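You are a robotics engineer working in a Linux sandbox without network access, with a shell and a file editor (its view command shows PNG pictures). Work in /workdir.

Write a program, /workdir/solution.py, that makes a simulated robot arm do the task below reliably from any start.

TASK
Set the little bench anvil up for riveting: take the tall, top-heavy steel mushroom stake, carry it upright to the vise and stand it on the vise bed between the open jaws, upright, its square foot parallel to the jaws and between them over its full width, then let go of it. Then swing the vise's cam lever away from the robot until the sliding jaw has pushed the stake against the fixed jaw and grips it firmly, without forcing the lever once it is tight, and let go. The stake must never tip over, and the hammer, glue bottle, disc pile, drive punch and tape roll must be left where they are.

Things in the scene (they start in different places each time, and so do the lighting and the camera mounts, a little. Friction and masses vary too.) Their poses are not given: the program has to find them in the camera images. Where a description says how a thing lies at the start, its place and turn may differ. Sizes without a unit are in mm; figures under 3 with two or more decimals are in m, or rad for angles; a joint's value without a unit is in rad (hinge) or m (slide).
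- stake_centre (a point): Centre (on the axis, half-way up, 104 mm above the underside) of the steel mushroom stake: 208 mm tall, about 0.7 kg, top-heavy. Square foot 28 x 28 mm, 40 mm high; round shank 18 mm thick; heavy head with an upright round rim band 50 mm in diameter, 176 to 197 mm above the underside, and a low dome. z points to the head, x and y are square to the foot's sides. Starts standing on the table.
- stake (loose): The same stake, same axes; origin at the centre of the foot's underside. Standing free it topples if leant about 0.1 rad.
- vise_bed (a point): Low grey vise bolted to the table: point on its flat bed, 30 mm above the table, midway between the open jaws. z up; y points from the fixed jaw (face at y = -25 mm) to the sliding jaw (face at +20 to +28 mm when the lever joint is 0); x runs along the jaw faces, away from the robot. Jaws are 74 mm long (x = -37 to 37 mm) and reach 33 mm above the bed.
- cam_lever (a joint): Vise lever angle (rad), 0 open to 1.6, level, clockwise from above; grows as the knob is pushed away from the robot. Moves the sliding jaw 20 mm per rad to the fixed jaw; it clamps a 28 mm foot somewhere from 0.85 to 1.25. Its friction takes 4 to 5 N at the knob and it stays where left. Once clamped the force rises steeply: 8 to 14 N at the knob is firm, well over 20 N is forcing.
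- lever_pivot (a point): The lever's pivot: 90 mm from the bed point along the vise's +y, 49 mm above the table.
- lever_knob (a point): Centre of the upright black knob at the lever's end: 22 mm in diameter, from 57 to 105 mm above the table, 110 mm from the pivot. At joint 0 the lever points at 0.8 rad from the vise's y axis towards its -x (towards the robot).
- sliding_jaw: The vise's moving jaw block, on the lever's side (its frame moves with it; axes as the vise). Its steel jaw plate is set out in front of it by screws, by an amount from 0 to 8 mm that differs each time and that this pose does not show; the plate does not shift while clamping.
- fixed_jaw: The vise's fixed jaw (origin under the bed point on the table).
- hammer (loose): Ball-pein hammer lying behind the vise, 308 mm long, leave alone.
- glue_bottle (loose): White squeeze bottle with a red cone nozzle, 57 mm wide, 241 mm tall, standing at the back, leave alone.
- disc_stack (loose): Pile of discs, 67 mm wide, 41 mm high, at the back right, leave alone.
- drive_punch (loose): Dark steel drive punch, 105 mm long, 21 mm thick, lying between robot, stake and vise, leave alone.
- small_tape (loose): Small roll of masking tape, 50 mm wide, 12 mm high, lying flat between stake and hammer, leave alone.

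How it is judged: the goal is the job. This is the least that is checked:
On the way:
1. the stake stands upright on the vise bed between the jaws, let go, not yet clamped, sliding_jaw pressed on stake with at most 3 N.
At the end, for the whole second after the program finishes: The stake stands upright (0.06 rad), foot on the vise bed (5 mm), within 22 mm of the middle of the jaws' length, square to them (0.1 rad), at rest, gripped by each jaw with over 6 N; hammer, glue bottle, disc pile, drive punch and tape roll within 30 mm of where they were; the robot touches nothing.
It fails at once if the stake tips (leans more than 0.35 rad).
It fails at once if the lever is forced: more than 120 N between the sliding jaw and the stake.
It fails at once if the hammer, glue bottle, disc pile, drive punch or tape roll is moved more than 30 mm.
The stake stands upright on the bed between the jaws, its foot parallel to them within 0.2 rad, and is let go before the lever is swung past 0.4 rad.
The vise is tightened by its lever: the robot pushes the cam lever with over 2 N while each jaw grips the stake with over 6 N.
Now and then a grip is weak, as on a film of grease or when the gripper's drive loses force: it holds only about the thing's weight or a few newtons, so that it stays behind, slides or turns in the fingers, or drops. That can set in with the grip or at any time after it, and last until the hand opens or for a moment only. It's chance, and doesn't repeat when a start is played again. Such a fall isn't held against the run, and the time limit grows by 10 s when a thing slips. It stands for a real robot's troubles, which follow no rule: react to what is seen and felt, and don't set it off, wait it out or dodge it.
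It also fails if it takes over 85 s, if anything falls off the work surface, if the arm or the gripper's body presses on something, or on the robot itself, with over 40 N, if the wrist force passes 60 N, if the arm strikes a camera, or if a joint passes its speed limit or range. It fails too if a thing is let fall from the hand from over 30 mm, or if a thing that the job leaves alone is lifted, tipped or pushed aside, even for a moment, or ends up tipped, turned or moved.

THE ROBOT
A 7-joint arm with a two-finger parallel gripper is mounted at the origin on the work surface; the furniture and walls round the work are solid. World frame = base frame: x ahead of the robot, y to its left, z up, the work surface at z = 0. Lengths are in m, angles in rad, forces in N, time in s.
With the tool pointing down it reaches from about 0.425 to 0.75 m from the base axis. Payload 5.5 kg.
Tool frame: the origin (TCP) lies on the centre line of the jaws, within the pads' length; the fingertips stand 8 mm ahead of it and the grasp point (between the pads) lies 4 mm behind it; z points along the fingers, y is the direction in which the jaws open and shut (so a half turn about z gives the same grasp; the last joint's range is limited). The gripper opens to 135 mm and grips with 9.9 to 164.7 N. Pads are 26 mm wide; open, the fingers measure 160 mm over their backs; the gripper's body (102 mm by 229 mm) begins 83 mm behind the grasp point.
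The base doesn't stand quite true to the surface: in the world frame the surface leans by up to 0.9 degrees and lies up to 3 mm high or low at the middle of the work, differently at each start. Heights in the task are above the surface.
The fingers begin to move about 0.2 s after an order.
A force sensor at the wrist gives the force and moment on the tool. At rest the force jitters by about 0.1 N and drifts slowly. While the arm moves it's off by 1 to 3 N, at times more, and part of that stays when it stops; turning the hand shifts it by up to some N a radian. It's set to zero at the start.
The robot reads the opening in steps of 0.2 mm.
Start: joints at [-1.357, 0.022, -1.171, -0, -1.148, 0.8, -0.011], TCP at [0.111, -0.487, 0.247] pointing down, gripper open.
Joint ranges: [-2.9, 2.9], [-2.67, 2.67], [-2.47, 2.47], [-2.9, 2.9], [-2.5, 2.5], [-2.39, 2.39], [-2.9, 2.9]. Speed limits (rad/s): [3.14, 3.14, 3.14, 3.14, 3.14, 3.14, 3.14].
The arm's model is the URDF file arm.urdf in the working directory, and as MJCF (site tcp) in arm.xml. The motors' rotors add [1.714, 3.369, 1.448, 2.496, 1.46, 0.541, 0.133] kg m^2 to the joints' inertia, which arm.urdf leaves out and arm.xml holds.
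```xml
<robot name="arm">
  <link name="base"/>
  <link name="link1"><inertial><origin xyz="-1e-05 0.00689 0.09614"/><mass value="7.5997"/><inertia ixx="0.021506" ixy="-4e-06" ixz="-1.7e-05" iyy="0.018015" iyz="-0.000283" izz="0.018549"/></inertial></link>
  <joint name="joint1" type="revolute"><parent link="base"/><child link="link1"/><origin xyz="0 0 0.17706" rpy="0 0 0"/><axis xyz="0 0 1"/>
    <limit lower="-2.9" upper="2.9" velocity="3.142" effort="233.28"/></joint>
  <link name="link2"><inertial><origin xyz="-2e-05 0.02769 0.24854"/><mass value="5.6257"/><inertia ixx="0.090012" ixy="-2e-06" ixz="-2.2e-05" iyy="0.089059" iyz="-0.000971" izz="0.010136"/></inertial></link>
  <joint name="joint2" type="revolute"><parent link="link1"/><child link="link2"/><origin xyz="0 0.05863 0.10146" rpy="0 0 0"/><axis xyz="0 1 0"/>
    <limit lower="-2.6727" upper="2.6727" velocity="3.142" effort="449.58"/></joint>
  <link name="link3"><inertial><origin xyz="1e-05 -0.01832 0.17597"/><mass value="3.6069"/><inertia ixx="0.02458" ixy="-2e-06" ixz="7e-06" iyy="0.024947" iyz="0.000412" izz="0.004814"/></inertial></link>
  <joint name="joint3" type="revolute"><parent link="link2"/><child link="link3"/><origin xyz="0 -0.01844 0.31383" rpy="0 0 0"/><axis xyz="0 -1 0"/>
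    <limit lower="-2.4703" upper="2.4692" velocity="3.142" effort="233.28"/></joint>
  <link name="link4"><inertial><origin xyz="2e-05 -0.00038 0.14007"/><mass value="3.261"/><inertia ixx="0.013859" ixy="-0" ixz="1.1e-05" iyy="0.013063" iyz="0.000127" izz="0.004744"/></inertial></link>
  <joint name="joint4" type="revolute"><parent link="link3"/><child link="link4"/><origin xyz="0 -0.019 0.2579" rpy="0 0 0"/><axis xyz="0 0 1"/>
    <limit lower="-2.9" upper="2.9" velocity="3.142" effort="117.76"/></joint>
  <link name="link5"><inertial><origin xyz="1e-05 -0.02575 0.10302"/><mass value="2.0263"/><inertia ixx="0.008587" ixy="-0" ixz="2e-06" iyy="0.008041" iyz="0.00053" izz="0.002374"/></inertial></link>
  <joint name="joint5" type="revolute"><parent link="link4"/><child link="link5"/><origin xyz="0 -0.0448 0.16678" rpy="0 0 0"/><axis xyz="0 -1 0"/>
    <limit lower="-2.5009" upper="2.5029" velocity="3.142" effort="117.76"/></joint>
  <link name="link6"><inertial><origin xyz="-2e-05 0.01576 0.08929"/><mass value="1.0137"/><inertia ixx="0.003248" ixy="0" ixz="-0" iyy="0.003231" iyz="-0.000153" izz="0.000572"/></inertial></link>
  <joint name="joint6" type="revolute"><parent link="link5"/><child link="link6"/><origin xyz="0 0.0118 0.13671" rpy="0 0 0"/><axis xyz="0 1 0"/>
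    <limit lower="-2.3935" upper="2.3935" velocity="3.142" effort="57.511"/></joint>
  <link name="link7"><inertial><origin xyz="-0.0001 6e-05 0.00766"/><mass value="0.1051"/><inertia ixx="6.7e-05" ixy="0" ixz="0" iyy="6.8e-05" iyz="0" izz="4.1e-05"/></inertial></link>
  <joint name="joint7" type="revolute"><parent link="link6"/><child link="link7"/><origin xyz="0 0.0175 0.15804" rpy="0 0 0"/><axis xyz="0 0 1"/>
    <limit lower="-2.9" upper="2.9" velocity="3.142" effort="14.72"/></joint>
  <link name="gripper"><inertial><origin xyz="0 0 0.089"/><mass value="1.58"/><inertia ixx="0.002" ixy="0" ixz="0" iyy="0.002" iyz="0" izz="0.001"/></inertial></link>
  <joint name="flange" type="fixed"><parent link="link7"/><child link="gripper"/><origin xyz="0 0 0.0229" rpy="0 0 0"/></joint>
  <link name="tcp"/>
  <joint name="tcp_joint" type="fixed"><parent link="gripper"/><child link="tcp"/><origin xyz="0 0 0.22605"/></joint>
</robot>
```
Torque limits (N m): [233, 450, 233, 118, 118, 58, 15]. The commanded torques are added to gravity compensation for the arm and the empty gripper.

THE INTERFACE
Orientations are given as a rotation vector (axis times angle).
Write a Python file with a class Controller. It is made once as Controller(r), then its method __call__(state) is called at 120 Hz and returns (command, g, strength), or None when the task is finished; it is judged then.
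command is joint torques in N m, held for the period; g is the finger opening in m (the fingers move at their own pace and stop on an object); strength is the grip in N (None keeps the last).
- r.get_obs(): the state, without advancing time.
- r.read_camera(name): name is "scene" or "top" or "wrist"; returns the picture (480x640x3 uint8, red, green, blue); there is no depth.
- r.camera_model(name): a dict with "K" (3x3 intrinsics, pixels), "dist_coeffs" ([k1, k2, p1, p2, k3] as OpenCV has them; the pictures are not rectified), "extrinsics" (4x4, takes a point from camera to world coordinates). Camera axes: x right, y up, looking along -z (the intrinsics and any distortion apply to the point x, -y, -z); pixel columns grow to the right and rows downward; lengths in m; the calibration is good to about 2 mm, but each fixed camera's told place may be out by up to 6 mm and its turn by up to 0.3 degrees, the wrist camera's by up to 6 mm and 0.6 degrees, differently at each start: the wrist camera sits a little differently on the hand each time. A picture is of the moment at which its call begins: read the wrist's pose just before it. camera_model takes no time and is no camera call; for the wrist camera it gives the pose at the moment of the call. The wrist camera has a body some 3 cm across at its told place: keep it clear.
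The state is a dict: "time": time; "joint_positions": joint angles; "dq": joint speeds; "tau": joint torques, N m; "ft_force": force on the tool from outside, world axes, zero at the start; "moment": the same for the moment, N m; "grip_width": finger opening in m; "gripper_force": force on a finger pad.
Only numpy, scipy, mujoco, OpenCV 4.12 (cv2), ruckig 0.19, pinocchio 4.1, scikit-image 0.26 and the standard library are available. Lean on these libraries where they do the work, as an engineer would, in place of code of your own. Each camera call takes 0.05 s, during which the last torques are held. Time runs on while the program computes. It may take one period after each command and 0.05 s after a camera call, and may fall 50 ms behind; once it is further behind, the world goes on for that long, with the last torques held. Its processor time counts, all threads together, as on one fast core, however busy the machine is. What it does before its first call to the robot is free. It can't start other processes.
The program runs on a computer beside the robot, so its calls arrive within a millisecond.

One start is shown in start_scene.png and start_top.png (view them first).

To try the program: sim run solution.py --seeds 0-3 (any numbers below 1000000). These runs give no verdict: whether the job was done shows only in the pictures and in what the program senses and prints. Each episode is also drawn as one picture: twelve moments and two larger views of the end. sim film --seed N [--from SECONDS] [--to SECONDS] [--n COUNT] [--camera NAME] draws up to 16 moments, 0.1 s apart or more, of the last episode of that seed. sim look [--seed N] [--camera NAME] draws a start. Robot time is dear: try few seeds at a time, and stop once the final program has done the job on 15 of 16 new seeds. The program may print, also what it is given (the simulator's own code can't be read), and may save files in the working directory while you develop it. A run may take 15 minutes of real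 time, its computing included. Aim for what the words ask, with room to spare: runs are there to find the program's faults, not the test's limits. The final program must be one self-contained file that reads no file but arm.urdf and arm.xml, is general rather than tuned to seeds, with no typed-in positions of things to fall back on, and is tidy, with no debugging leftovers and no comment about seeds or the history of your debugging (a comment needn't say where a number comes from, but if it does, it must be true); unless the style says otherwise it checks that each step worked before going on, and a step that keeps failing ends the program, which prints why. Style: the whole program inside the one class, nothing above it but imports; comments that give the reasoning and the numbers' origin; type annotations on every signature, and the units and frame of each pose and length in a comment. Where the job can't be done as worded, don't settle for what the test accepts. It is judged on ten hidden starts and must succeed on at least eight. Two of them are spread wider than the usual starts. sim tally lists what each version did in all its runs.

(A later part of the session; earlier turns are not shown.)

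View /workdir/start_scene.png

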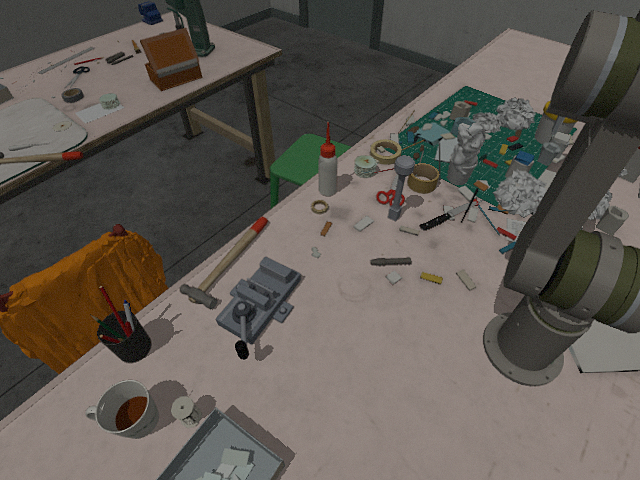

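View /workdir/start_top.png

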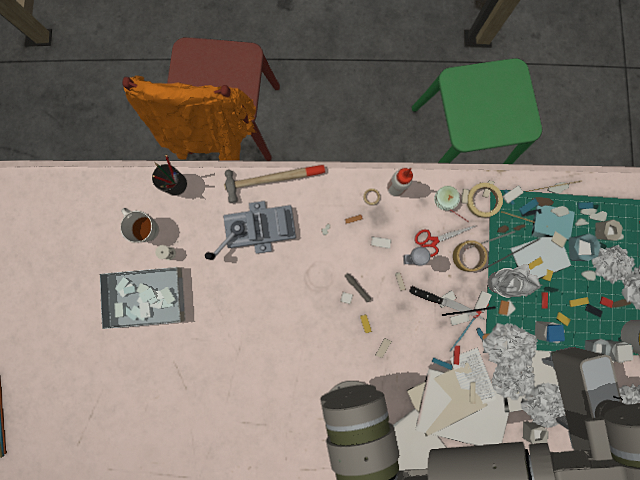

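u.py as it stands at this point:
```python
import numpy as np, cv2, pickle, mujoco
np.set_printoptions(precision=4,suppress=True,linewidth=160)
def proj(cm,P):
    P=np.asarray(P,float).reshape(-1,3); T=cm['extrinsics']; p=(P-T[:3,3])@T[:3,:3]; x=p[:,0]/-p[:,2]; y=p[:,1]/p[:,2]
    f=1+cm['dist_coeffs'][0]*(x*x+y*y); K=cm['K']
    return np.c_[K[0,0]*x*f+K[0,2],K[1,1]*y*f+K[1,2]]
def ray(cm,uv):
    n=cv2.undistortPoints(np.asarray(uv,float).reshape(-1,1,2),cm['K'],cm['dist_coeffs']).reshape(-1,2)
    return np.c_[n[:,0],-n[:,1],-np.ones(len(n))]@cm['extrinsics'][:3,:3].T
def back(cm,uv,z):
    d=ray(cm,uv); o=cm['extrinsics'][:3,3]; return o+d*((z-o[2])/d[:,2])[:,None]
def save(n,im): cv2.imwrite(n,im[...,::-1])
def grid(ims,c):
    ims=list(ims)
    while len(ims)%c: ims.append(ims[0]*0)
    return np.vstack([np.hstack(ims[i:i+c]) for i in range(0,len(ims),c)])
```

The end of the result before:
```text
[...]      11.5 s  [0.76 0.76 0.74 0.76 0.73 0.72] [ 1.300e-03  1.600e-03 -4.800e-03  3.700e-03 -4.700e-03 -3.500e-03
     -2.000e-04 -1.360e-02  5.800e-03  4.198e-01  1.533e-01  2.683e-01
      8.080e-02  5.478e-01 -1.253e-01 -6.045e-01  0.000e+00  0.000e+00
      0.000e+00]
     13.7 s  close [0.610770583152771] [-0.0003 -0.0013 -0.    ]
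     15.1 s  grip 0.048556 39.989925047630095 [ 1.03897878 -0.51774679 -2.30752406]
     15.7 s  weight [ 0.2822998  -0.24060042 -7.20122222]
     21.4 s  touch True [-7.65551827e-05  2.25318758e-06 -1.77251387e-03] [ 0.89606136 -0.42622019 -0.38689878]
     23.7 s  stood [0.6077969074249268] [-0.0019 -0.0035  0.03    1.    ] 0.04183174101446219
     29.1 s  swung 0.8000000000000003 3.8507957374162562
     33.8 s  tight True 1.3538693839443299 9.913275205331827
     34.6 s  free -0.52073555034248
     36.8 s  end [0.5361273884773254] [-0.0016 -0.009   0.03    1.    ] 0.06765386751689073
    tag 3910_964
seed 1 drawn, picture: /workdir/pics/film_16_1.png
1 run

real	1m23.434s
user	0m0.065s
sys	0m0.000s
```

View /workdir/pics/film_16_1.png

```bash
cd /workdir; cat > off.py <<'E'
from u import *
import importlib, solution
class FR:
    def __init__(s): s.p=None
    def get_obs(s): return dict(time=0,joint_positions=s.p['q'] if s.p else np.array([-1.357,0.022,-1.171,0,-1.148,.8,-.011]),grip_width=s.p['w'] if s.p else .135)
    def camera_model(s,n): return s.p['camera']
    def read_camera(s,n): return s.p['image']
def mk():
    r=FR(); return solution.Controller(r)
def pic(c,p):
    c.r.p=p; c.state=c.r.get_obs(); g=c.snap(p['name'])
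    try:
        while True: next(g)
    except StopIteration as e: return e.value
def draw(c,p,b,things=('stake','vise'),f=2,crop=(120,60,520,360)):
    P=pic(c,p); im=cv2.resize(p['image'],None,fx=f,fy=f,interpolation=cv2.INTER_CUBIC); cam=c.seen_from(P,b)
    for t in things:
        parts=c.shape(t,b); pts,n=c.outline(cam,parts,3)
        for u in ((c.project(cam,pts(parts))+.5)*f-.5).round().astype(int):
            if 0<=u[0]<640*f and 0<=u[1]<480*f: cv2.circle(im,tuple(int(x) for x in u),1 if f>2 else 0,(0,255,0),-1)
    return im[crop[1]*f:crop[3]*f,crop[0]*f:crop[2]*f]
def plot(t,Y,name=None,h=200,w=1800):
    im=np.full((h,w,3),255,'u1'); Y=np.atleast_2d(Y.T).T; lo,hi=Y.min(),Y.max()+1e-9
    for s in np.arange(np.ceil(t[0]),t[-1]): x=int((s-t[0])/(t[-1]-t[0])*w); im[:,x]=225; cv2.putText(im,'%d'%s,(x,h-3),0,.35,(0,0,0))
    for y,col in zip(Y.T,[(220,0,0),(0,160,0),(0,0,220),(0,0,0),(200,120,0),(160,0,160),(0,160,160)]):
        cv2.polylines(im,[np.c_[(t-t[0])/(t[-1]-t[0])*w,h-15-(y-lo)/(hi-lo)*(h-30)].astype('i4')],False,col)
    cv2.putText(im,f'{name} {lo:.4g}..{hi:.4g}',(5,14),0,.5,(0,0,0)); return im
def plots(L,a=0,b=999):
    L=L[(L[:,0]>a)&(L[:,0]<b)]; t=L[:,0]
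    return np.vstack([plot(t,1000*(L[:,1:4]-L[:,6:9]),'err'),plot(t,L[:,6:9],'tcp'),plot(t,L[:,9:12],'F'),plot(t,L[:,12:15],'M'),plot(t,L[:,15],'w'),plot(t,L[:,16],'gf'),plot(t,L[:,31:38],'dq')])
E
python -c "
from off import *
P,L,b=pickle.load(open('d/r3910_964.pkl','rb')); c=mk()
b0=P[7]['after']
save('a.png',grid([draw(c,p,p.get('after',b0),crop=(160,100,480,350)) for p in P[2:]],3))
save('b.png',plots(L))
"
```

View /workdir/a.png

View /workdir/b.png

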